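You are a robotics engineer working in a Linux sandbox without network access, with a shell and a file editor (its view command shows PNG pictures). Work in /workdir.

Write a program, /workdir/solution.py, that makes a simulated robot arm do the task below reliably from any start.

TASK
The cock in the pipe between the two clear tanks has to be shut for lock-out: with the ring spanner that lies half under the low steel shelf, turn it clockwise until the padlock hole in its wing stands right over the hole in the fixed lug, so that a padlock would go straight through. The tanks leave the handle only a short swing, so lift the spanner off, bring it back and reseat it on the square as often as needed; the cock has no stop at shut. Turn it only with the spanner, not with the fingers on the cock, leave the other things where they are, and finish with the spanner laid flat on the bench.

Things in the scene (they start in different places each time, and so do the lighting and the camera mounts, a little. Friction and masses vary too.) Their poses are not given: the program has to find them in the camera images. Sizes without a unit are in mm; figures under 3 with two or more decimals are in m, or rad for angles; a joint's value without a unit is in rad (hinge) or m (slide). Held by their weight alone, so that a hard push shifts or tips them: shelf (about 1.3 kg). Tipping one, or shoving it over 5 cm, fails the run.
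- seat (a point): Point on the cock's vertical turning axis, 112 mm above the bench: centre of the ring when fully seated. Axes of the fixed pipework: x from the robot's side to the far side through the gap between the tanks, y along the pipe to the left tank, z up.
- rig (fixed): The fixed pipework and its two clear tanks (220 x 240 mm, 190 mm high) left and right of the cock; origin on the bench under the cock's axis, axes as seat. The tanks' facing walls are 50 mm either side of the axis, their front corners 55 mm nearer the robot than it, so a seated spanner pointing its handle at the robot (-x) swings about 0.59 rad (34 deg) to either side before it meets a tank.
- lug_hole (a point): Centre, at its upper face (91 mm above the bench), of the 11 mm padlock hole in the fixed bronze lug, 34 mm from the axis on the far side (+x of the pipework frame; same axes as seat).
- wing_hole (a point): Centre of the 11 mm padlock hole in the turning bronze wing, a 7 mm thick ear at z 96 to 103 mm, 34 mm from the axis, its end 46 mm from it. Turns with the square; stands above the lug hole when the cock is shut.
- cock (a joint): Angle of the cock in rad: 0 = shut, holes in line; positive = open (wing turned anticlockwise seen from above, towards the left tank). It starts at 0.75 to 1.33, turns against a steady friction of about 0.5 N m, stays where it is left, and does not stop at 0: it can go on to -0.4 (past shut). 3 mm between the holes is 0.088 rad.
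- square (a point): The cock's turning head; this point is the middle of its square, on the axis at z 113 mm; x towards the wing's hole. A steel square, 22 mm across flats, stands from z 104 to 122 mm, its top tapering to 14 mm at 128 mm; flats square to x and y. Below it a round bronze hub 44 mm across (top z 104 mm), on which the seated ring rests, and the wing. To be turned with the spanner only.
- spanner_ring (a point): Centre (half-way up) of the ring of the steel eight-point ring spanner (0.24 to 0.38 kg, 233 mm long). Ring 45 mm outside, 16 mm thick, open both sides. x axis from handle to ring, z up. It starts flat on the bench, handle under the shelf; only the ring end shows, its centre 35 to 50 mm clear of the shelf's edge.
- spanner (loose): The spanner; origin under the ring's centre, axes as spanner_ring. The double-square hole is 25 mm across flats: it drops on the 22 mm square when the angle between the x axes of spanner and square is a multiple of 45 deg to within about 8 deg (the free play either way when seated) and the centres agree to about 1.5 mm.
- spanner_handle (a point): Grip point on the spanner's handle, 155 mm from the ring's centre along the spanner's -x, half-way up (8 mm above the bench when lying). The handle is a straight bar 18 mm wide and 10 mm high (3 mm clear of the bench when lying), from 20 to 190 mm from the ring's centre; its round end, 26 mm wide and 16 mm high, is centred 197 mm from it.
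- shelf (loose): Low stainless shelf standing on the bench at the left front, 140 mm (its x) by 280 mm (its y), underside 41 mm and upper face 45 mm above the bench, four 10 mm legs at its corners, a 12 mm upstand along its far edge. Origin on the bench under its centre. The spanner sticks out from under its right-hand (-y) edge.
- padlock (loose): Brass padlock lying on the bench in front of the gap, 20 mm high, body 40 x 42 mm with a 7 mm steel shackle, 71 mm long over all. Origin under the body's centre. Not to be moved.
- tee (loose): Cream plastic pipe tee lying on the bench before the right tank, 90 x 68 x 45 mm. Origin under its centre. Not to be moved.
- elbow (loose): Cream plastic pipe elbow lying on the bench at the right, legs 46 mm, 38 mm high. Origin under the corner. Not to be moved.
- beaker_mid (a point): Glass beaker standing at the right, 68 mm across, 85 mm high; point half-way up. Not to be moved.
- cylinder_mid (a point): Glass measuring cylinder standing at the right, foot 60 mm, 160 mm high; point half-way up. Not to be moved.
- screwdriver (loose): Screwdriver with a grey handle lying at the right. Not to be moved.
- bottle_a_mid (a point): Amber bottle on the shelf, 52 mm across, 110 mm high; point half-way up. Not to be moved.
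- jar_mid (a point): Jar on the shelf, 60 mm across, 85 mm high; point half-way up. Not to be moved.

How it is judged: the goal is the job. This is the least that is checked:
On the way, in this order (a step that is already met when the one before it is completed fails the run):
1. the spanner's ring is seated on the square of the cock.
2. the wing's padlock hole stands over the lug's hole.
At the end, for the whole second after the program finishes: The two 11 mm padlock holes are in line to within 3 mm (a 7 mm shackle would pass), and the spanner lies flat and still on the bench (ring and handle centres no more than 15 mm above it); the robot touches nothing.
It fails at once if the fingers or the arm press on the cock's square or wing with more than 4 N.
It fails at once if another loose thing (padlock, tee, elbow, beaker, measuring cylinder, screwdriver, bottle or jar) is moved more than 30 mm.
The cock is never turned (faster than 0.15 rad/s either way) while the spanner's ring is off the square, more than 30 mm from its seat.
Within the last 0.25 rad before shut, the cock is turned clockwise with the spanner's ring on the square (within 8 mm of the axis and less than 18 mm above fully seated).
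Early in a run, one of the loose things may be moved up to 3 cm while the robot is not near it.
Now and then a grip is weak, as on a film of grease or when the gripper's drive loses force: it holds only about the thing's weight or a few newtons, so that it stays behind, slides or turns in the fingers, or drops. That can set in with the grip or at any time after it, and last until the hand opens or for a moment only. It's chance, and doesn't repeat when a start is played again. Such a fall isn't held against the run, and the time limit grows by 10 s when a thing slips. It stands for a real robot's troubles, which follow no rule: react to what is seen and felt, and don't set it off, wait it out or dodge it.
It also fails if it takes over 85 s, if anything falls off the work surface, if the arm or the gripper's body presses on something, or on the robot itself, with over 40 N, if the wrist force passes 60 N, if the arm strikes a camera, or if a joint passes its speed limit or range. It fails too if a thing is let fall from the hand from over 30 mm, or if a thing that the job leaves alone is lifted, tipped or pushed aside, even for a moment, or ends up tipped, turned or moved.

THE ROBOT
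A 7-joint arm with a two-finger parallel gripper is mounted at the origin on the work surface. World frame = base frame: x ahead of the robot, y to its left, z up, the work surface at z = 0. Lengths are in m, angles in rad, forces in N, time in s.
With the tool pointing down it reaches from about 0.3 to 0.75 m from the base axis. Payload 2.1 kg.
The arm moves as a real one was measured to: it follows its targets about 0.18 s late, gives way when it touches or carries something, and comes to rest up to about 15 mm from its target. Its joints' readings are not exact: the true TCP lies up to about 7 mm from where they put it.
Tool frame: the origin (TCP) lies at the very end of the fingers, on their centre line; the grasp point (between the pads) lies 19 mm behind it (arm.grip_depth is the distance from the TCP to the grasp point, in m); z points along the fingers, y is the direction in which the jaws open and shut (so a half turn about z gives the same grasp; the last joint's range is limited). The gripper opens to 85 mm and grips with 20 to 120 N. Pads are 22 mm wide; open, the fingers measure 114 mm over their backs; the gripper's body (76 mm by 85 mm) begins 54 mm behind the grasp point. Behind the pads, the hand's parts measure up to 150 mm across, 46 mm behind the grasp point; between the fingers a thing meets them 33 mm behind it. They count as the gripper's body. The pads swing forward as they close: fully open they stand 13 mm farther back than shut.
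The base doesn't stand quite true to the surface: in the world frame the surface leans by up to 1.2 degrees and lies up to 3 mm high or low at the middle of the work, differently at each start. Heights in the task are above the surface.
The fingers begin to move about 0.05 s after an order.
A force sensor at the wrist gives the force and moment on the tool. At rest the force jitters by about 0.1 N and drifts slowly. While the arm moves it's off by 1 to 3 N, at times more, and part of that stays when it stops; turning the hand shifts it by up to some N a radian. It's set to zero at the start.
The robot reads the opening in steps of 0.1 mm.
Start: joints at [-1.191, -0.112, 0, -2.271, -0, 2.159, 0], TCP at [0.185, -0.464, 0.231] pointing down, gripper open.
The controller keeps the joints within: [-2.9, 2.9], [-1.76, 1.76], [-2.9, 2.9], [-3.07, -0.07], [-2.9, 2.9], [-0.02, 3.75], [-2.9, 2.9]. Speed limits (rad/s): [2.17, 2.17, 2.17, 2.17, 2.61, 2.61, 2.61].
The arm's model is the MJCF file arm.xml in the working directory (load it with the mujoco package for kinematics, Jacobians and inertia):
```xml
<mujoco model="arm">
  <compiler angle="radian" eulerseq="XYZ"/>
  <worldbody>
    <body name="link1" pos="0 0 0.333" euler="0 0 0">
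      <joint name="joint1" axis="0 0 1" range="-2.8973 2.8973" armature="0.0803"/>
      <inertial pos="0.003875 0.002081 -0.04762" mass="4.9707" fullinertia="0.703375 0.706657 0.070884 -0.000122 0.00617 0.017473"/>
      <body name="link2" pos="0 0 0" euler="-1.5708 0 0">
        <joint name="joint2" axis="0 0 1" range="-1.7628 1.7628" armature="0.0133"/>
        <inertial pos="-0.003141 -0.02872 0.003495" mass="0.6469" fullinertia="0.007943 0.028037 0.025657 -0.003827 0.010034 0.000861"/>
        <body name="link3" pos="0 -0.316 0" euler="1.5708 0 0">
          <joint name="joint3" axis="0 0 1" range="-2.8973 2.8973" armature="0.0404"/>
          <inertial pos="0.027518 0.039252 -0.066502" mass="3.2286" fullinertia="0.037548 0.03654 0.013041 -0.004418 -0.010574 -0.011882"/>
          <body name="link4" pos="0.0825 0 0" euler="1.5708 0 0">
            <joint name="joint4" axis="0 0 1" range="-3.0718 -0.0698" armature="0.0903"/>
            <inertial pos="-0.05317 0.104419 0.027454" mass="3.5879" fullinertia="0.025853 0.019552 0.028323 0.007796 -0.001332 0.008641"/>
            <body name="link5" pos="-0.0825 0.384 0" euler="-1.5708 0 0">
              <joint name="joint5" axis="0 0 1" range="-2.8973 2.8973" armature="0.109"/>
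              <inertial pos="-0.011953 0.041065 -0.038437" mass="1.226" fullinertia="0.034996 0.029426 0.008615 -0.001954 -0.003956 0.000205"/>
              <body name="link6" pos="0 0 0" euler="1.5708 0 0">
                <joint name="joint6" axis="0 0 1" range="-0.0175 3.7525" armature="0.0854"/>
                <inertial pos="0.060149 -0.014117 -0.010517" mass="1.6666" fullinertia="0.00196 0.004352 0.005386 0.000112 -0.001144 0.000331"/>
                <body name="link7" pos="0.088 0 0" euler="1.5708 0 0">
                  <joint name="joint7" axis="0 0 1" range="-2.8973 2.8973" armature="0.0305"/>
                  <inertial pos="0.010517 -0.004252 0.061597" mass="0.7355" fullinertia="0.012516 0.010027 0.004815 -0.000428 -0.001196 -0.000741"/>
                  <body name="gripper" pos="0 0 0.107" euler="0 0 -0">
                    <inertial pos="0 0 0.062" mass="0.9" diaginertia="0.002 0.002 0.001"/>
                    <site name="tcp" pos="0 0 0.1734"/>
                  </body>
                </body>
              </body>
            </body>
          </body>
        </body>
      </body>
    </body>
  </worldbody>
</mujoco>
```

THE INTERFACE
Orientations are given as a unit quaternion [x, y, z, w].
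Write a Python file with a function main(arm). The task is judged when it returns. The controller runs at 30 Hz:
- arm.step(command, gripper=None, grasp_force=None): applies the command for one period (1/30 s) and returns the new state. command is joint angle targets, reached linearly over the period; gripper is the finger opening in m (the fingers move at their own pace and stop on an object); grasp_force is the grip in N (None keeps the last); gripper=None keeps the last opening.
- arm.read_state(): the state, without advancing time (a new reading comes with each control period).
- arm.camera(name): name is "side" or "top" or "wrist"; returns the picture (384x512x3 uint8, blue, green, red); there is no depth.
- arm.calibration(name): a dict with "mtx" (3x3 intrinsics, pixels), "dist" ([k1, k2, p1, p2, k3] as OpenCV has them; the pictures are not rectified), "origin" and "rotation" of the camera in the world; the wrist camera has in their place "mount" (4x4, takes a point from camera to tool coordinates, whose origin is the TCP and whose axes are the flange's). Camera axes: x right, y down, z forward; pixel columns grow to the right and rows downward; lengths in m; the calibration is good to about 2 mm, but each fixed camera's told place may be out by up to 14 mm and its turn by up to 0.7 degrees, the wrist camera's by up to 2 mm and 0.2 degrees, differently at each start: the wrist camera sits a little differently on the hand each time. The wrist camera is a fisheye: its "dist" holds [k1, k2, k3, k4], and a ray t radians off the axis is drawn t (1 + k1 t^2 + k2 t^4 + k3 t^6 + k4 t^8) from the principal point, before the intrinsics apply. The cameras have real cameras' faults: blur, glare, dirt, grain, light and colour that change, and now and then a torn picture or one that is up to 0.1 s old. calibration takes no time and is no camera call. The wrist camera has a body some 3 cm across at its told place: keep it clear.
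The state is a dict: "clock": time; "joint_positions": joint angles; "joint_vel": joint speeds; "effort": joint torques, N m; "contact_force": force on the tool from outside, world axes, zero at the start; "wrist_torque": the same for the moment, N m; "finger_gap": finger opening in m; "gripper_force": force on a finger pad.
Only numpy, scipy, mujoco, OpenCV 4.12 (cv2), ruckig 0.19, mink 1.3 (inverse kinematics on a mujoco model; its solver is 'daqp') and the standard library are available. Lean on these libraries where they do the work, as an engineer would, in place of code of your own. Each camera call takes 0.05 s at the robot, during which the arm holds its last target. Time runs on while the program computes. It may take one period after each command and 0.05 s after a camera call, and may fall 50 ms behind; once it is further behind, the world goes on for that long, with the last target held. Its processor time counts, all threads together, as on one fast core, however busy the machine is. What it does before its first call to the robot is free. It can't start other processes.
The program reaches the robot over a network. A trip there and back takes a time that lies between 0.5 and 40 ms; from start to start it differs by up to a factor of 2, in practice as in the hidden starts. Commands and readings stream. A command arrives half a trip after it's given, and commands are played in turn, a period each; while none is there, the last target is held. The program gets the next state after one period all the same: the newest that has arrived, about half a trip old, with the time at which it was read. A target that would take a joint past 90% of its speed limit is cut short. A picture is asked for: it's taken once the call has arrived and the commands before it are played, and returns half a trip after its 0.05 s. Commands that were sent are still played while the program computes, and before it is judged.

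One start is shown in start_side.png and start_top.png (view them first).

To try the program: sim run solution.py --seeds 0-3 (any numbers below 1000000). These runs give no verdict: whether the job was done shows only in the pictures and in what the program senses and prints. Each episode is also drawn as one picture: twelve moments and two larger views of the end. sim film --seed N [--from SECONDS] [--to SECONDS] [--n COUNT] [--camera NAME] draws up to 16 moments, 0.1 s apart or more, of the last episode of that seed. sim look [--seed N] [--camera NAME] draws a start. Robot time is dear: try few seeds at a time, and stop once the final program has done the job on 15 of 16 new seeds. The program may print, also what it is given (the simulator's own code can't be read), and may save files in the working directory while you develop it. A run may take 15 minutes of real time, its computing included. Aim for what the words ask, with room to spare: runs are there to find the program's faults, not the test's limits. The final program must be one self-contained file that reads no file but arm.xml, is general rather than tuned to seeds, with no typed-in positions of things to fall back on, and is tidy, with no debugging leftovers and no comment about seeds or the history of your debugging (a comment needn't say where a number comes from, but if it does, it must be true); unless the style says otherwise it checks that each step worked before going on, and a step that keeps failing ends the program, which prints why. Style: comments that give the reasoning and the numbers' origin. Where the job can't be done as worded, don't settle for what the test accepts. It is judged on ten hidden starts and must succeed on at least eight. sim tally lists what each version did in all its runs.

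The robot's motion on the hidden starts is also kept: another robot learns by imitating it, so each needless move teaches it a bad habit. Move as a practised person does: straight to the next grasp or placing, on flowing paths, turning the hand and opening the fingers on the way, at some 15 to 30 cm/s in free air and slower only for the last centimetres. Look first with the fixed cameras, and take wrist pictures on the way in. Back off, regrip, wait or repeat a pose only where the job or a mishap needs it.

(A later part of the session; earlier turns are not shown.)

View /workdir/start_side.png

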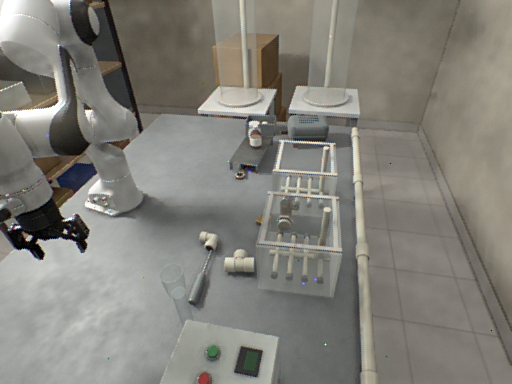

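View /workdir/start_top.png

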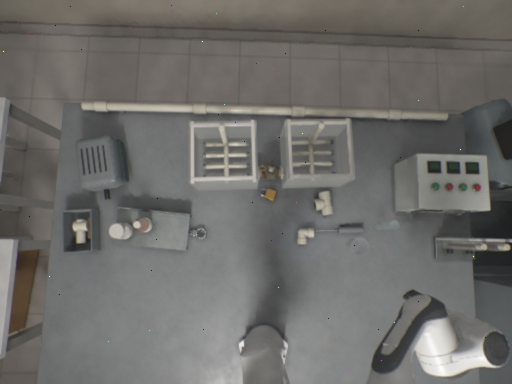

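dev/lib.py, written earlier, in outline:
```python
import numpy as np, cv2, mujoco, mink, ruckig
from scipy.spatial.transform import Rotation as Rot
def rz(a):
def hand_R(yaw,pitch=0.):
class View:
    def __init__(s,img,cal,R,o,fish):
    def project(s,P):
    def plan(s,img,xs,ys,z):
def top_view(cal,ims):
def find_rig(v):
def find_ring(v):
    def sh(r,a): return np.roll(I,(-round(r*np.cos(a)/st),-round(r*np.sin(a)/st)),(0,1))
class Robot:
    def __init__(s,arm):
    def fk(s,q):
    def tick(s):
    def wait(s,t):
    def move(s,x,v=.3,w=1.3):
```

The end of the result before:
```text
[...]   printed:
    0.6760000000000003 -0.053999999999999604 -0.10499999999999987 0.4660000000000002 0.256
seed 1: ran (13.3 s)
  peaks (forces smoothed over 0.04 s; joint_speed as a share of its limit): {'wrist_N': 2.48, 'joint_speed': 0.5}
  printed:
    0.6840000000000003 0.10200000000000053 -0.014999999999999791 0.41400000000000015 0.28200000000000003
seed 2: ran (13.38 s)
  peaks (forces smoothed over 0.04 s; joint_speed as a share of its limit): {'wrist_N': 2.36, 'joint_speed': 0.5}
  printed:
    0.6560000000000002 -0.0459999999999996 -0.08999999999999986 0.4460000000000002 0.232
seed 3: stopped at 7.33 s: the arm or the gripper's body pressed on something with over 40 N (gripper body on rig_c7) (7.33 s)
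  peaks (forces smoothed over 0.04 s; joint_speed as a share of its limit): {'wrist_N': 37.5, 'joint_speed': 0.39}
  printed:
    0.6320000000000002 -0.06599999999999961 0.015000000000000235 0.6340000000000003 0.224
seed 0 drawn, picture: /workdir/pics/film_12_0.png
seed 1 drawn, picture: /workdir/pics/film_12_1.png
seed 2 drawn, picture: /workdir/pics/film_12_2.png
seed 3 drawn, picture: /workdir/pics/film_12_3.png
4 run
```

```bash
cd /workdir; cat > dev/v1.py <<'E'
import sys,pickle,glob;sys.path.insert(0,'dev')
from lib import *
rows=[]
for f in sorted(glob.glob('data/p1*')):
    d=pickle.load(open(f,'rb'));rows.append([ (255*(im/255.)**.6).astype(np.uint8) for t,im,s in d['shots'][::2]])
cv2.imwrite('pics/o.png',np.vstack([np.hstack([r[i] for r in rows]) for i in (0,1,2,3,4)]))
E
python dev/v1.py
```

View /workdir/pics/o.png

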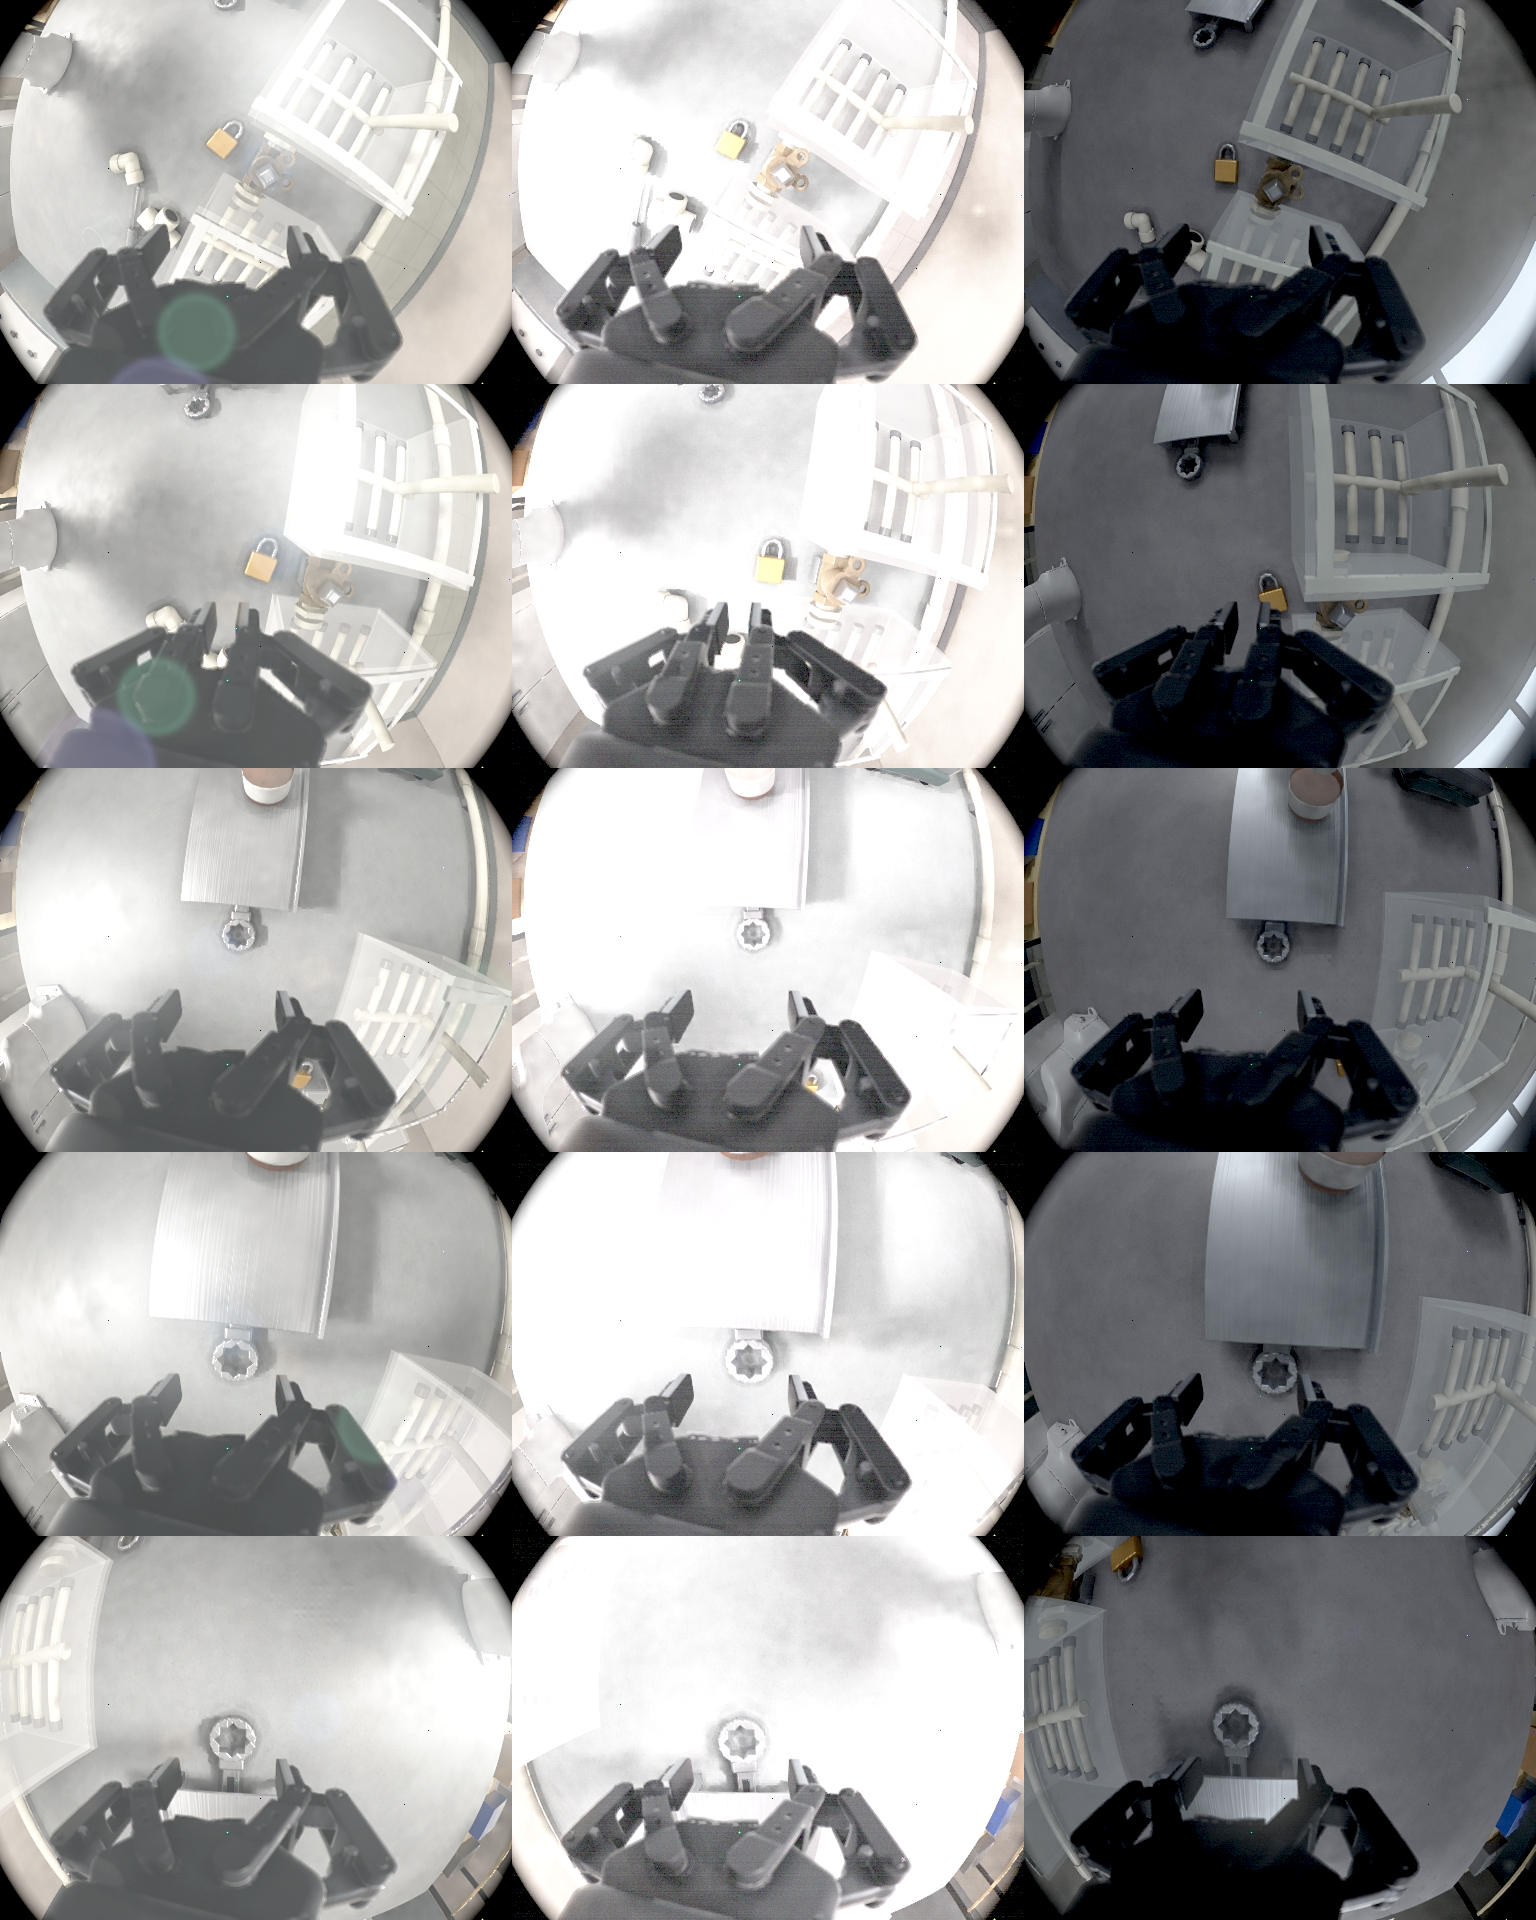

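```bash
cd /workdir; cat >> dev/lib.py <<'E'
_m=mujoco.MjModel.from_xml_path('arm.xml');_d=mujoco.MjData(_m)
def FK(q):
    _d.qpos[:]=q;mujoco.mj_kinematics(_m,_d);return _d.site_xpos[0].copy(),_d.site_xmat[0].reshape(3,3).copy()
def wview(im,st,cal):
    p,R=FK(st['joint_positions']);M=cal['mount'];return View(im,cal,R@M[:3,:3],p+R@M[:3,3],True)
E
cat > dev/v2.py <<'E'
import sys,pickle,glob;sys.path.insert(0,'dev')
from lib import *
np.set_printoptions(precision=4,suppress=True,linewidth=170)
rows=[]
for f in sorted(glob.glob('data/p1*')):
    d=pickle.load(open(f,'rb'));row=[]
    for k,c,z in((0,d['rig'],.103),(6,d['ring'],.016),(8,d['ring'],.016)):
        t,im,s=d['shots'][k];v=wview(im,s,d['cal']);print(t,v.o-np.r_[c[:2],0])
        g=np.arange(.07,-.07,-.00028);o=v.plan(im,c[0]+g,c[1]+g,z).astype(float);o=(o-o.min())/(np.percentile(o,99.5)-o.min())
        row.append((255*o.clip(0,1)).astype(np.uint8))
    rows.append(np.hstack(row))
cv2.imwrite('pics/o.png',np.vstack(rows))
for i,(x,q,s) in enumerate(d['log'][:200:4]):
    p,R=FK(s['joint_positions']);print(round(s['clock'],2),x[:4],(p-x[:3])*1e3,s['joint_positions']-q,s['contact_force'].round(1))
E
python dev/v2.py; python -c "import matplotlib"
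```

View /workdir/pics/o.png

```text
c1 [-0.0417  0.0312  0.3864]
r2 [0.0175 0.066  0.208 ]
r3 [-0.0237 -0.0681  0.2093]
c1 [-0.0418  0.0314  0.3867]
r2 [0.0172 0.0659 0.208 ]
r3 [-0.0239 -0.0684  0.2092]
c1 [-0.0416  0.0296  0.3867]
r2 [0.0176 0.0647 0.2087]
r3 [-0.0241 -0.0691  0.2101]
0.19 [ 0.1856 -0.4647  0.2321 -1.191 ] [-0.0341 -0.039   0.0045] [-0.0001 -0.0011  0.     -0.0017  0.      0.0022 -0.0001] [ 0. -0. -0.]
0.33 [ 0.1896 -0.4601  0.2323 -1.1911] [-4.1042 -4.6253 -0.1067] [-0.0111  0.007   0.      0.0071  0.      0.0015 -0.0112] [-0.1  0.1  0. ]
0.46 [ 0.2065 -0.4411  0.2327 -1.1914] [-18.893  -22.7716  -0.5773] [-0.0541  0.0387  0.0006  0.041   0.     -0.0006 -0.0578] [-1.4 -0.6 -0. ]
0.59 [ 0.2368 -0.4071  0.2336 -1.192 ] [-35.8934 -48.8433  -2.0419] [-0.113   0.0834  0.0013  0.085   0.     -0.0018 -0.1213] [-1.7 -1.4  0.1]
0.72 [ 0.2722 -0.3673  0.2345 -1.1927] [-41.9281 -64.1994  -3.8171] [-0.1528  0.1032  0.0054  0.0997  0.     -0.0007 -0.1625] [-1.3 -1.6 -1.7]
0.86 [ 0.3078 -0.3273  0.2355 -1.1933] [-37.7067 -65.407   -3.5545] [-0.1654  0.0911  0.0138  0.0854  0.      0.0001 -0.1745] [-0.5 -0.4 -0.9]
0.99 [ 0.3434 -0.2873  0.2365 -1.194 ] [-33.9645 -61.3132  -2.0518] [-0.1676  0.0612  0.0208  0.0571  0.      0.0006 -0.1757] [ 0.6 -0.2  0.1]
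1.12 [ 0.379  -0.2473  0.2375 -1.1947] [-34.0999 -57.868   -0.9253] [-0.1675  0.0256  0.023   0.0233  0.      0.0021 -0.1751] [-0.2  0.2 -0.3]
1.26 [ 0.4145 -0.2073  0.2384 -1.1954] [-36.937  -55.3654  -1.0584] [-0.1655 -0.0107  0.0233 -0.0141  0.      0.0051 -0.1725] [ 0.4  0.6 -0.6]
1.39 [ 0.4501 -0.1673  0.2394 -1.1961] [-44.4523 -51.0123  -1.6514] [-0.1593 -0.0588  0.0233 -0.0663  0.      0.01   -0.1659] [ 0.7  0.6 -0.5]
1.52 [ 0.4857 -0.1273  0.2404 -1.1968] [-50.9487 -48.4075   0.1906] [-0.1495 -0.1057  0.0233 -0.1154  0.      0.0187 -0.1556] [-0.   0.4  0.3]
1.66 [ 0.5213 -0.0873  0.2414 -1.1974] [-54.1654 -48.269    2.2478] [-0.1387 -0.1389  0.0233 -0.1549  0.      0.0333 -0.1438] [-0.4  1.2 -0.4]
1.79 [ 0.5568 -0.0473  0.2423 -1.1981] [-55.2894 -49.0558   2.8125] [-0.1278 -0.1608  0.0233 -0.1904  0.      0.054  -0.1316] [-1.1  0.8  0.6]
1.93 [ 0.5924 -0.0073  0.2433 -1.1988] [-56.535  -49.6623   2.4106] [-0.1167 -0.1777  0.0233 -0.2251  0.      0.0733 -0.1194] [ 0.6 -0.1  0.3]
2.06 [ 0.6253  0.0298  0.2442 -1.1994] [-55.3515 -47.1608   2.251 ] [-0.1015 -0.1868  0.0233 -0.2509  0.      0.0891 -0.1032] [-0.7  0.3  0.1]
2.19 [ 0.6464  0.0535  0.2448 -1.1999] [-44.0432 -32.9871   2.2294] [-0.0721 -0.1606  0.0233 -0.2252  0.      0.0876 -0.0732] [ 1.5  1.9 -0.2]
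2.33 [ 0.6537  0.0616  0.245  -1.2   ] [-26.0343 -11.7341   0.6   ] [-0.0381 -0.1005  0.0233 -0.1479  0.      0.0659 -0.0388] [1.4 1.5 0.4]
2.46 [ 0.654  0.062  0.245 -1.2  ] [-11.8458   2.249   -2.3206] [-0.0173 -0.046   0.0225 -0.0764  0.      0.0431 -0.0171] [ 0.8  1.3 -0.2]
2.59 [ 0.654  0.062  0.245 -1.2  ] [-5.9057  3.2807 -3.6754] [-0.0135 -0.0227  0.0195 -0.045   0.      0.031  -0.0128] [ 0.6  0.7 -0.4]
2.73 [ 0.654  0.062  0.245 -1.2  ] [-4.0814  0.4897 -2.4803] [-0.0135 -0.0178  0.015  -0.0345  0.      0.0245 -0.0128] [ 0.2 -0.4 -0.2]
2.86 [ 0.654  0.062  0.245 -1.2  ] [-3.5811 -0.3675 -0.9746] [-0.0135 -0.0178  0.0136 -0.0307  0.      0.0209 -0.0128] [ 0.1  0.2 -0.3]
2.99 [ 0.654  0.062  0.245 -1.2  ] [-3.4785 -0.3607 -0.5458] [-0.0135 -0.0178  0.0136 -0.0295  0.      0.0199 -0.0128] [-0.1  0.2  0. ]
3.12 [ 0.654  0.062  0.245 -1.2  ] [-3.5169 -0.3672 -0.5492] [-0.0135 -0.0178  0.0136 -0.0295  0.      0.0197 -0.0128] [-0.1  0.1  0. ]
3.37 [ 0.6516  0.0631  0.2438 -1.2097] [-1.1626 -1.4209  0.628 ] [-0.0155 -0.0112  0.0136 -0.0168  0.      0.0134 -0.0245] [-0.   0.2  0. ]
3.5 [ 0.6366  0.0697  0.2363 -1.2714] [13.7878 -7.665   8.1173] [-0.0274  0.0286  0.0136  0.0609  0.     -0.0245 -0.089 ] [ 0.2 -0.  -0.1]
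3.63 [ 0.609   0.082   0.2225 -1.385 ] [ 36.9125 -15.6396  17.3627] [-0.045   0.093   0.0136  0.1796  0.     -0.0875 -0.1732] [ 1.4 -0.8  0.4]
3.77 [ 0.5814  0.0943  0.2087 -1.4986] [ 49.2281 -16.5895  17.2361] [-0.0518  0.1291  0.0136  0.2311  0.     -0.1138 -0.2046] [ 0.8 -0.3 -0.1]
3.9 [ 0.5664  0.1009  0.2012 -1.5603] [40.7931 -7.9989  9.0414] [-0.0383  0.1154  0.0136  0.1892  0.     -0.0924 -0.153 ] [-1.5  0.1 -0.9]
4.03 [ 0.564  0.102  0.2   -1.57 ] [21.4041  1.9527  0.3221] [-0.0171  0.0755  0.0136  0.1096  0.     -0.0557 -0.0708] [-1.9  0.8 -1.1]
4.17 [ 0.564  0.102  0.2   -1.57 ] [ 9.7418  4.3612 -1.967 ] [-0.0095  0.0456  0.0136  0.0615  0.     -0.036  -0.0304] [-2.  -0.1 -0.3]
4.3 [ 0.564  0.102  0.2   -1.57 ] [ 6.1146  2.6769 -0.9728] [-0.0095  0.0314  0.0119  0.044   0.     -0.0298 -0.0191] [-1.4 -0.5  0.1]
4.43 [ 0.564  0.102  0.2   -1.57 ] [ 5.345   1.6388 -0.4879] [-0.0095  0.0271  0.0104  0.039   0.     -0.0276 -0.0158] [-1.3 -0.7  0.1]
4.57 [ 0.564  0.102  0.2   -1.57 ] [ 5.194   1.4727 -0.8411] [-0.0095  0.0269  0.0102  0.0377  0.     -0.0264 -0.0146] [-1.2 -0.5 -0.1]
4.7 [ 0.564  0.102  0.2   -1.57 ] [ 5.0848  1.4596 -1.0722] [-0.0095  0.0269  0.0102  0.0371  0.     -0.0258 -0.0141] [-1.4 -0.7 -0.1]
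4.94 [ 0.563   0.103   0.1997 -1.57  ] [ 6.0803  0.4525 -0.8433] [-0.0116  0.0288  0.0102  0.0403  0.     -0.027  -0.0159] [-0.9 -0.4 -0. ]
5.08 [ 0.5519  0.1141  0.1968 -1.57  ] [ 16.8111 -10.5446   1.7436] [-0.0342  0.0494  0.0102  0.075   0.     -0.0413 -0.0377] [-0.9 -0.9  0.2]
5.21 [ 0.5249  0.1411  0.1896 -1.57  ] [ 38.3341 -31.8223   6.1775] [-0.0814  0.0879  0.0102  0.1379  0.     -0.0672 -0.0834] [ 0.1 -2.1  0.4]
5.34 [ 0.4865  0.1795  0.1793 -1.57  ] [ 59.1277 -48.3893   9.7692] [-0.1281  0.1175  0.0102  0.1852  0.     -0.0879 -0.131 ] [-0.2 -3.   0.2]
5.47 [ 0.4489  0.2171  0.1693 -1.57  ] [ 64.7855 -46.8674  10.1038] [-0.1425  0.1167  0.0118  0.1831  0.     -0.0901 -0.1486] [-0.3 -1.4  0.1]
5.61 [ 0.4239  0.2421  0.1626 -1.57  ] [ 49.6655 -27.7592   6.6687] [-0.1107  0.0919  0.0166  0.1405  0.     -0.074  -0.1188] [-1.5  1.1 -0.5]
5.74 [ 0.4146  0.2514  0.1602 -1.57  ] [24.2039 -5.2346  1.4597] [-0.0533  0.0633  0.0194  0.0885  0.     -0.0504 -0.0621] [-3.   1.9 -0.5]
5.88 [ 0.414  0.252  0.16  -1.57 ] [ 6.4534  6.5323 -2.0788] [-0.0148  0.0427  0.0194  0.0518  0.     -0.0326 -0.021 ] [-2.7  0.7 -0.3]
6.01 [ 0.414  0.252  0.16  -1.57 ] [ 2.9312  5.7838 -2.5361] [-0.0107  0.0328  0.0178  0.0377  0.     -0.0261 -0.0124] [-1.7 -0.4  0. ]
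6.14 [ 0.414  0.252  0.16  -1.57 ] [ 4.08    3.0179 -2.1781] [-0.0107  0.03    0.0117  0.0349  0.     -0.0247 -0.0124] [-1.2 -0.6  0.1]
6.28 [ 0.414  0.252  0.16  -1.57 ] [ 4.7048  2.1629 -2.1224] [-0.0107  0.0299  0.0095  0.0349  0.     -0.0243 -0.0124] [-1.3 -0.6  0.2]
6.41 [ 0.414  0.252  0.16  -1.57 ] [ 4.724   2.1633 -2.1196] [-0.0107  0.0299  0.0095  0.0349  0.     -0.0242 -0.0124] [-1.6 -0.5  0. ]
6.54 [ 0.414  0.252  0.16  -1.57 ] [ 4.731   2.1689 -2.1116] [-0.0107  0.0299  0.0095  0.0349  0.     -0.0242 -0.0124] [-1.6 -0.4  0.1]
6.78 [ 0.414   0.2542  0.1576 -1.57  ] [ 4.7356 -0.041   0.2505] [-0.0146  0.0225  0.0095  0.0331  0.     -0.0298 -0.0163] [-1.4 -0.5  0.1]
6.92 [ 0.414   0.2606  0.1426 -1.57  ] [ 4.8148 -6.1328 14.7935] [-0.0253 -0.0142  0.0095  0.0323  0.     -0.0635 -0.027 ] [-1.3 -0.5  0.2]
7.05 [ 0.414  0.267  0.115 -1.57 ] [  3.7538 -10.0321  37.0402] [-0.0308 -0.072   0.0095  0.0276  0.     -0.1093 -0.0327] [-0.8 -1.   1.1]
Traceback (most recent call last):
  File "<string>", line 1, in <module>
    import matplotlib
ModuleNotFoundError: No module named 'matplotlib'
```

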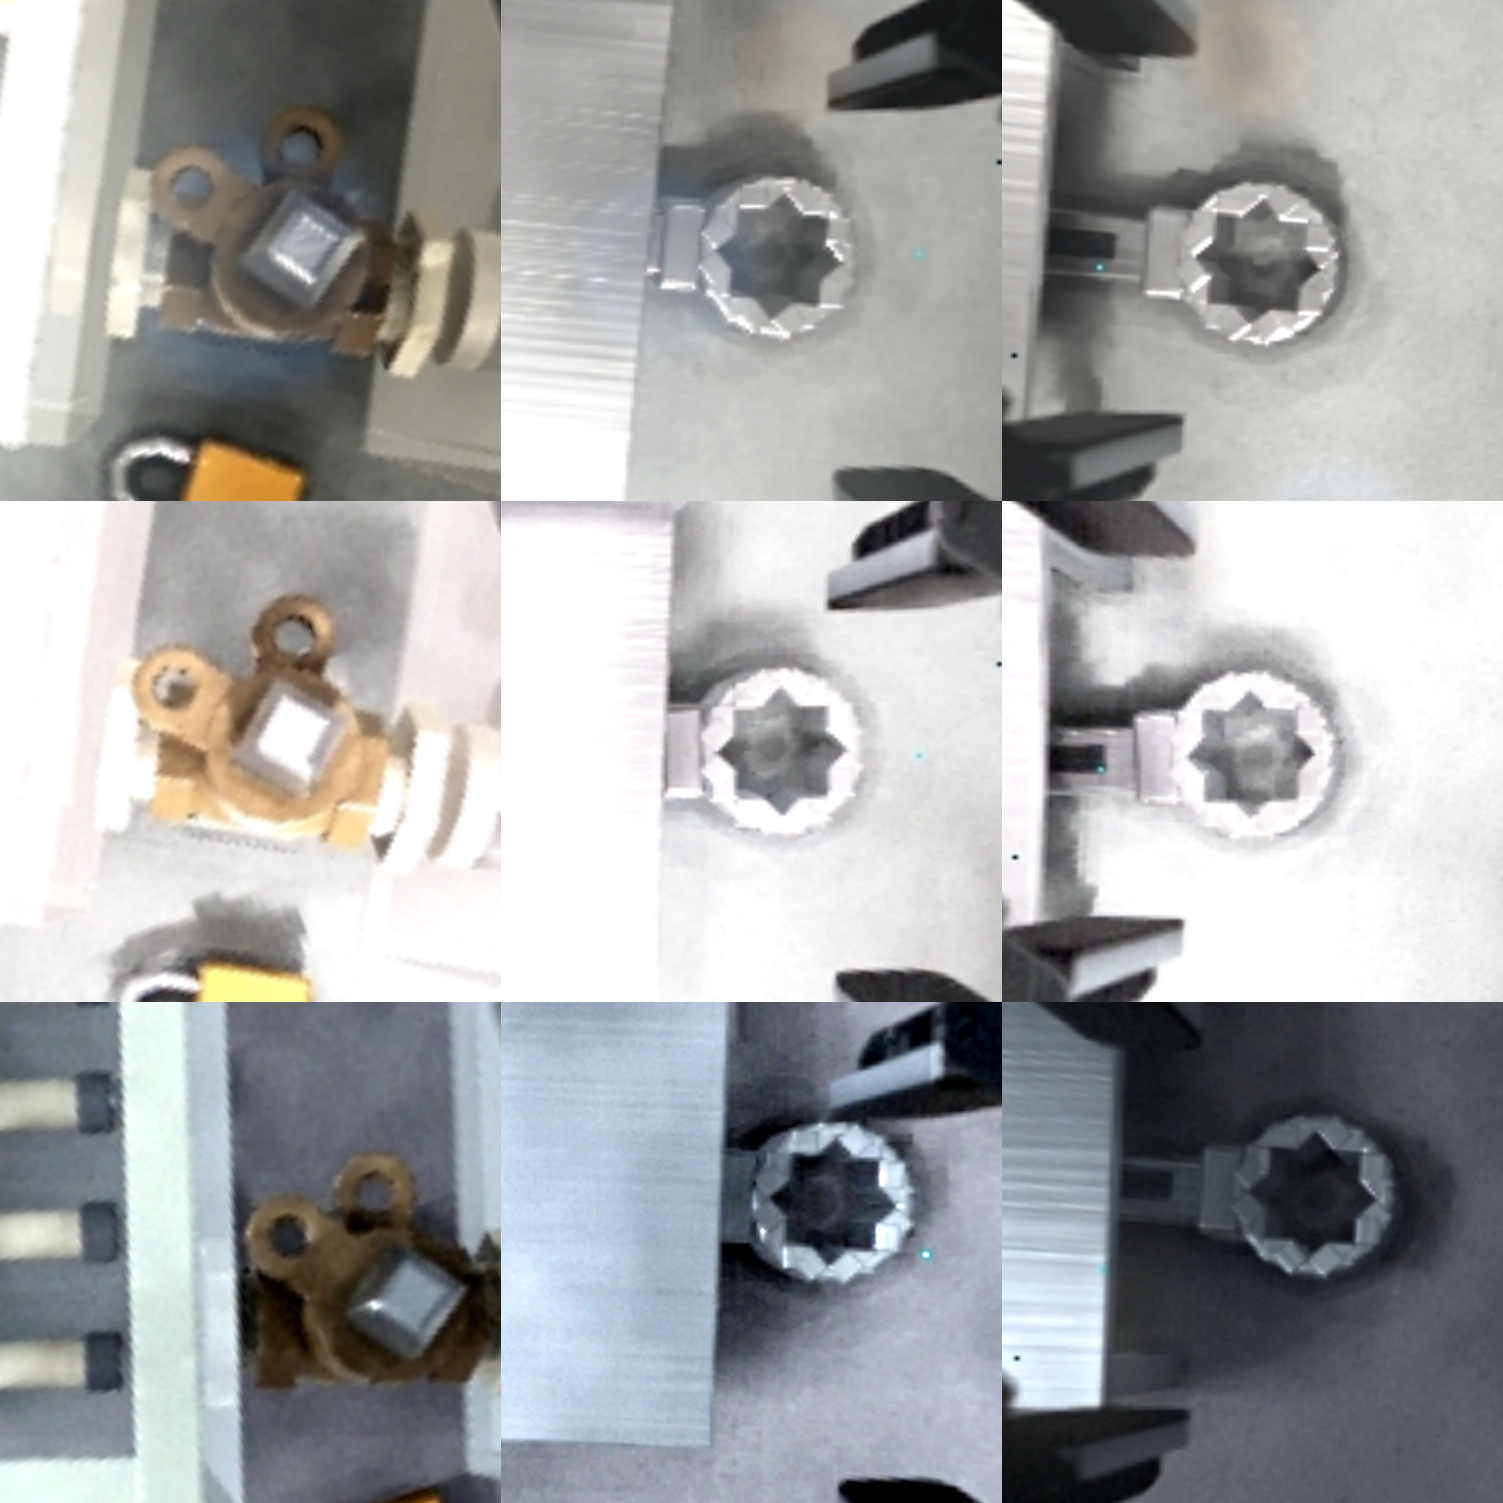

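```bash
cd /workdir; cat > dev/id.py <<'E'
import sys,pickle,glob;sys.path.insert(0,'dev')
from lib import *
from lib import _m as m,_d as dd
np.set_printoptions(precision=3,suppress=True,linewidth=170)
for f in sorted(glob.glob('data/p1*')):
  d=pickle.load(open(f,'rb'));L=d['log']
  t=np.array([s['clock'] for _,_,s in L]);qc=np.array([q for _,q,_ in L]);q=np.array([s['joint_positions'] for _,_,s in L]);v=np.array([s['joint_vel'] for _,_,s in L]);ef=np.array([s['effort'] for _,_,s in L])
  a=np.gradient(v,t,axis=0);G=[];ID=[];Js=[]
  for i in range(len(t)):
    dd.qpos[:]=q[i];dd.qvel[:]=0;mujoco.mj_forward(m,dd);G.append(dd.qfrc_bias.copy());J=np.zeros((6,7));mujoco.mj_jacSite(m,dd,J[:3],J[3:],0);Js.append(J)
    dd.qvel[:]=v[i];dd.qacc[:]=a[i];mujoco.mj_inverse(m,dd);ID.append(dd.qfrc_inverse-G[-1])
  G=np.array(G);ID=np.array(ID)
  if f.endswith(sorted(glob.glob('data/p1*'))[0]):
    for i in range(0,130,6):print(ef[i]-G[i],ID[i],v[i])
  for dl in (0,1,2,3,4):
   for back in (0,.1734):
    A=[];b=[]
    for i in range(5,len(t)):
      e=qc[i-dl]-q[i];J=Js[i].copy();R=FK(q[i])[1];J[:3]+=np.cross(J[3:].T,-back*R[:,2]).T;Kp=J[:3].T@J[:3];Kr=J[3:].T@J[3:]
      A.append(np.c_[np.diag(e),Kp@e,Kr@e,-np.diag(v[i]),-Kp@v[i],-Kr@v[i],-np.diag(np.tanh(v[i]/.01))]);b.append(ID[i])
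    A=np.vstack(A);b=np.concatenate(b);mv=(abs(v[5:])>.03).ravel()
    x=np.linalg.lstsq(A[mv],b[mv],rcond=None)[0];print(dl,back,np.std(A[mv]@x-b[mv]).round(3),x)
E
python dev/id.py
```

```text
[-0.215  0.49  -0.292 -0.15  -0.011 -0.077  0.167] [-0.302  0.034 -0.304 -0.139 -0.005 -0.034  0.005] [ 0.001  0.     0.002  0.003 -0.001  0.002 -0.001]
[ 1.021  0.147  0.506 -0.222  0.067 -0.164  0.343] [ 0.935 -0.164  0.842  0.092  0.005  0.019 -0.007] [ 0.013  0.     0.005 -0.001 -0.001  0.    -0.002]
[ 3.441 -1.43   2.758 -1.716  0.421 -0.562  0.626] [ 3.476 -0.486  3.158 -0.501  0.02  -0.094  0.069] [ 0.363 -0.029  0.017 -0.041  0.001  0.     0.35 ]
[ 1.328 -1.577  0.831 -1.403  0.427 -0.498  0.57 ] [ 1.518 -0.549  1.353 -0.163  0.015 -0.068  0.03 ] [ 0.772 -0.141  0.067 -0.134  0.003 -0.009  0.782]
[-0.726 -0.714 -1.129 -1.398  0.416 -0.516  0.486] [-0.547  0.348 -0.583 -0.069 -0.007 -0.035  0.001] [ 0.85  -0.068  0.034 -0.03  -0.003 -0.015  0.862]
[-0.361  0.218 -0.83   0.993  0.38  -0.174  0.55 ] [-0.305 -0.48  -0.284  0.111 -0.001 -0.016 -0.006] [ 0.799  0.004  0.004  0.012  0.003 -0.002  0.81 ]
[-0.16   2.267 -0.766  1.285  0.341 -0.329  0.536] [-0.327  1.137 -0.252  0.294  0.012  0.046 -0.008] [ 0.741  0.189  0.     0.271 -0.    -0.004  0.751]
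[-0.071  1.908 -0.798  1.06   0.384 -0.512  0.513] [-0.1    0.918  0.015  0.031  0.004 -0.039 -0.011] [ 0.658  0.454  0.004  0.546  0.001 -0.08   0.673]
[-0.212  1.244 -0.998  0.901  0.241 -0.517  0.511] [-0.313  0.358 -0.202 -0.113 -0.008 -0.072 -0.017] [ 0.569  0.606  0.003  0.769 -0.    -0.167  0.583]
[-2.249  0.057 -2.883  0.327  0.059 -0.557  0.471] [-2.346 -0.758 -1.951 -0.697 -0.066 -0.124 -0.037] [ 0.363  0.545  0.002  0.712 -0.001 -0.196  0.369]
[-2.255 -0.954 -3.288  0.81  -0.083 -0.471  0.497] [-2.426 -1.427 -1.997 -0.383 -0.067 -0.061 -0.025] [ 0.063  0.224 -0.005  0.279  0.    -0.092  0.083]
[-0.152  0.243 -1.139  1.07   0.002 -0.376  0.455] [ 0.323 -0.701  0.296  0.117  0.003  0.02  -0.001] [-0.001  0.017 -0.038  0.052  0.    -0.038  0.001]
[-0.188  0.693 -1.273  0.899  0.075 -0.473  0.472] [ 0.217 -0.087  0.187 -0.03  -0.002  0.007 -0.002] [ 0.001 -0.005  0.002  0.01   0.001 -0.013 -0.001]
[-0.166  0.643 -1.188  1.05   0.088 -0.465  0.506] [-0.127  0.175 -0.109 -0.071  0.001  0.001 -0.001] [-0.002 -0.002  0.    -0.001 -0.002 -0.003 -0.   ]
[-0.068  0.639 -1.166  0.76   0.04  -0.445  0.529] [-0.066 -0.216 -0.062  0.145  0.003  0.021  0.024] [-0.    -0.001 -0.001  0.002 -0.001 -0.002  0.011]
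[ 0.989 -0.934 -0.334 -3.249  0.166  0.233  0.608] [ 0.785  0.815  0.613 -2.011 -0.019 -0.243  0.117] [ 0.037 -0.032 -0.003 -0.155  0.     0.006  0.456]
[ 0.662 -2.876 -0.385 -1.635  0.177  0.549  0.559] [ 0.6   -1.024  0.493 -0.513 -0.003 -0.046  0.018] [ 0.125 -0.347  0.    -0.791 -0.     0.376  0.903]
[-0.893 -2.005 -1.692  0.236  0.045  0.664  0.353] [-1.118 -0.492 -0.963  1.588  0.018  0.124 -0.111] [ 0.098 -0.368  0.003 -0.66  -0.002  0.279  0.575]
[-0.383 -0.935 -1.419 -0.647  0.131  0.621  0.475] [-0.263  0.482 -0.247  0.805  0.016  0.079 -0.041] [-0.    -0.147 -0.002 -0.183  0.001  0.067  0.117]
[-0.274 -1.128 -1.354 -1.394  0.083  0.483  0.495] [-0.089  0.333 -0.094  0.026  0.008  0.005 -0.005] [ 0.001 -0.015 -0.003 -0.023 -0.     0.017  0.024]
[-0.319 -1.372 -1.374 -1.363  0.13   0.489  0.575] [-0.07  -0.068 -0.065  0.08   0.001  0.01   0.001] [-0.001 -0.001 -0.    -0.008  0.     0.004  0.005]
[-0.349 -1.43  -1.371 -1.422  0.09   0.524  0.582] [-0.065 -0.158 -0.049  0.118  0.008  0.023  0.003] [-0.004 -0.     0.002 -0.002  0.001 -0.001 -0.   ]
0 0 0.222 [ 28.15   28.604  52.024  -0.413  -0.     22.448   0.354 191.91    5.068   6.776   4.798  -0.559   1.86    0.      4.075  -0.002  23.331   1.131   0.698   0.951   0.736
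   0.324   0.      0.187   0.124]
0 0.1734 0.175 [ 16.671  20.045  73.338   5.668   0.     13.191   0.237 228.54    4.778   5.381   4.013   3.482   2.835   0.      2.077   0.02   26.313   1.027   0.638   0.994   1.088
   0.593   0.      0.14    0.105]
1 0 0.19 [ 48.217  33.84   41.841   3.284   0.     33.984   2.634 245.129   6.198   8.626   5.33    0.519   2.822  -0.      5.255   0.37   25.727   1.19    0.962   1.028   0.599
   0.518   0.      0.42    0.174]
1 0.1734 0.121 [ 31.703  22.839  60.27   12.137   0.     18.784   1.871 294.054   6.547   6.74    4.452   4.783   4.133  -0.      2.545   0.307  29.549   1.184   0.841   1.09    0.888
   0.861   0.      0.265   0.154]
2 0 0.211 [ 77.974  36.667  21.297   8.922   0.     57.31    6.581 348.495   3.789   9.744   5.272   1.298   3.903  -0.      7.426   0.776  32.41    0.718   1.409   0.972   0.301
   0.889   0.      0.83    0.189]
2 0.1734 0.136 [ 49.304  19.78   30.668  24.522   0.     29.774   4.411 422.638   7.402   6.708   3.993   5.574   6.064  -0.      3.442   0.606  38.027   1.104   1.107   1.055   0.456
   1.393   0.      0.465   0.197]
3 0 0.357 [104.331  31.687 -22.928   1.075   0.     97.908  -1.109 533.749  -2.06    7.632   4.27    1.53    2.449  -0.     10.049  -0.133  42.915  -0.221   1.795   0.637  -0.356
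   1.084   0.      1.529  -0.049]
3 0.1734 0.316 [ 59.777   4.585 -30.788  28.418  -0.     46.617  -8.417 636.837   8.048   3.738   2.441   5.923   5.753  -0.      4.305  -0.621  49.505   0.59    1.221   0.751  -0.472
   1.811   0.      0.76   -0.022]
4 0 0.561 [ 17.881  18.513 -82.653 -54.079   0.    115.622  -9.918 665.336   5.817  -2.014   3.042   1.981  -4.551  -0.      8.079  -0.481  38.671   0.169   0.414   0.217  -1.181
  -0.227   0.      1.999  -0.075]
4 0.1734 0.53 [  -3.922  -18.451 -110.828  -30.272   -0.      48.076  -23.858  781.568   19.898   -4.003    1.076    5.449   -2.681   -0.       2.828   -1.058   44.969    0.769
    0.096    0.282   -1.655    0.311    0.       0.949   -0.093]
0 0 0.232 [ 29.133  28.269  51.041  -0.192   0.     24.391  -0.173 192.442   5.766   6.933   4.814  -4.878   1.882  -0.      4.018  -0.08   23.711   1.247   0.675   0.949   0.884
   0.314   0.      0.336   0.124]
0 0.1734 0.182 [ 17.72   19.963  71.83    5.603   0.     13.67   -0.122 228.645   5.26    5.507   4.076  -0.927   2.75    0.      2.055  -0.038  26.791   1.112   0.65    0.998   1.201
   0.583   0.      0.188   0.106]
1 0 0.199 [ 48.621  33.393  40.666   3.504  -0.     36.416   1.962 247.992   7.383   8.68    5.316  -3.439   2.863  -0.      5.186   0.29   26.243   1.363   0.916   1.017   0.761
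   0.505   0.      0.596   0.179]
1 0.1734 0.126 [ 32.429  23.007  59.643  12.005  -0.     19.298   1.587 296.14    6.895   6.801   4.547   0.895   4.056   0.      2.516   0.27   30.12    1.234   0.851   1.094   1.019
   0.854   0.      0.309   0.154]
2 0 0.216 [ 76.319  34.929  17.498   9.741  -0.     59.375   5.992 352.728   5.915   9.457   5.014  -2.536   4.046   0.      7.175   0.737  33.102   0.982   1.298   0.942   0.454
   0.875   0.      1.042   0.21 ]
2 0.1734 0.135 [ 48.282  19.277  28.331  25.019  -0.     30.014   4.14  426.826   7.321   6.41    3.883   1.737   6.115  -0.      3.379   0.574  39.067   1.086   1.088   1.049   0.574
   1.404   0.      0.501   0.19 ]
3 0 0.354 [101.277  28.538 -28.83    0.567  -0.     95.828  -2.985 527.984   1.47    7.233   3.757  -1.781   2.308   0.      9.196  -0.257  42.571   0.09    1.6     0.614  -0.204
   1.      0.      1.724  -0.024]
3 0.1734 0.309 [ 58.168   4.176 -32.228  28.184   0.     45.4    -8.661 632.135   8.139   3.408   2.204   2.946   5.651  -0.      4.081  -0.64   49.43    0.592   1.173   0.767  -0.332
   1.797   0.      0.777  -0.023]
4 0 0.533 [ 24.394  15.819 -89.331 -55.622   0.    114.487 -13.754 663.428  10.341  -1.805   2.577  -0.045  -4.9    -0.      7.367  -0.654  38.228   0.398   0.364   0.228  -0.994
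  -0.282   0.      2.224  -0.061]
4 0.1734 0.508 [  -1.368  -16.287 -104.732  -30.139    0.      47.533  -25.251  770.121   21.659   -3.709    1.086    5.196   -2.843   -0.       2.707   -1.122   42.873    0.864
    0.115    0.377   -1.382    0.367    0.       0.982   -0.081]
0 0 0.23 [ 35.446  31.046  66.885  -0.253   0.     27.25    0.832 200.249   6.216   8.024   5.137  -3.279   2.033   0.      4.589   0.101  21.924   1.32    0.88    1.074   1.069
   0.397   0.      0.252   0.149]
0 0.1734 0.173 [ 22.6    20.945  80.646   6.224  -0.     14.63    0.566 238.088   5.886   6.102   4.173   3.611   2.985   0.      2.262   0.106  25.815   1.198   0.849   1.081   1.075
   0.608   0.      0.157   0.125]
1 0 0.206 [ 57.07   36.12   58.67    4.416   0.     41.249   4.101 263.997   6.516   9.686   5.52   -6.891   3.129   0.      5.984   0.577  25.573   1.218   1.141   1.122   1.139
   0.653   0.      0.526   0.202]
1 0.1734 0.125 [ 36.255  21.905  66.708  14.028   0.     21.286   2.991 320.922   6.809   6.784   4.209  -1.334   4.455   0.      2.862   0.48   31.612   1.18    1.014   1.127   1.1
   0.942   0.      0.287   0.172]
2 0 0.264 [ 85.731  37.375  38.451  10.706   0.     69.383   6.73  391.678  -0.159  10.12    5.026  -8.566   4.247   0.      8.444   0.698  34.585   0.191   1.547   0.987   0.883
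   1.128   0.      0.98    0.128]
2 0.1734 0.183 [ 48.07   14.399  33.131  28.46    0.     34.519   3.565 484.548   3.909   5.554   3.013  -5.821   6.593  -0.      3.952   0.458  43.739   0.563   1.188   0.979   0.772
   1.596   0.      0.469   0.121]
3 0 0.468 [103.307  30.383  -1.895  -8.029  -0.    110.191  -1.5   580.697  -3.437   7.26    3.778 -10.999   1.222   0.     10.282  -0.156  41.767  -0.353   1.682   0.599   0.442
   1.058   0.      1.757  -0.081]
3 0.1734 0.418 [ 58.377  -3.368 -22.845  18.411   0.     50.084 -10.885 700.704   5.901   2.814   1.422 -12.141   4.091   0.      4.357  -0.732  51.254   0.233   1.2     0.597   0.28
   1.641   0.      0.776  -0.109]
4 0 0.68 [ 12.563  16.56  -49.712 -61.146  -0.    115.108 -14.966 663.256  11.963  -1.309   2.734 -16.1    -4.885   0.      6.713  -0.593  30.389   0.402   0.119   0.162   0.239
  -0.292   0.      2.12   -0.055]
4 0.1734 0.63 [ -4.069 -23.006 -82.722 -42.643   0.     47.144 -27.453 810.78   22.772  -3.473   0.975 -18.85   -3.796   0.      2.314  -0.98   38.61    0.69    0.007   0.145  -0.027
   0.065   0.      0.97   -0.112]
```

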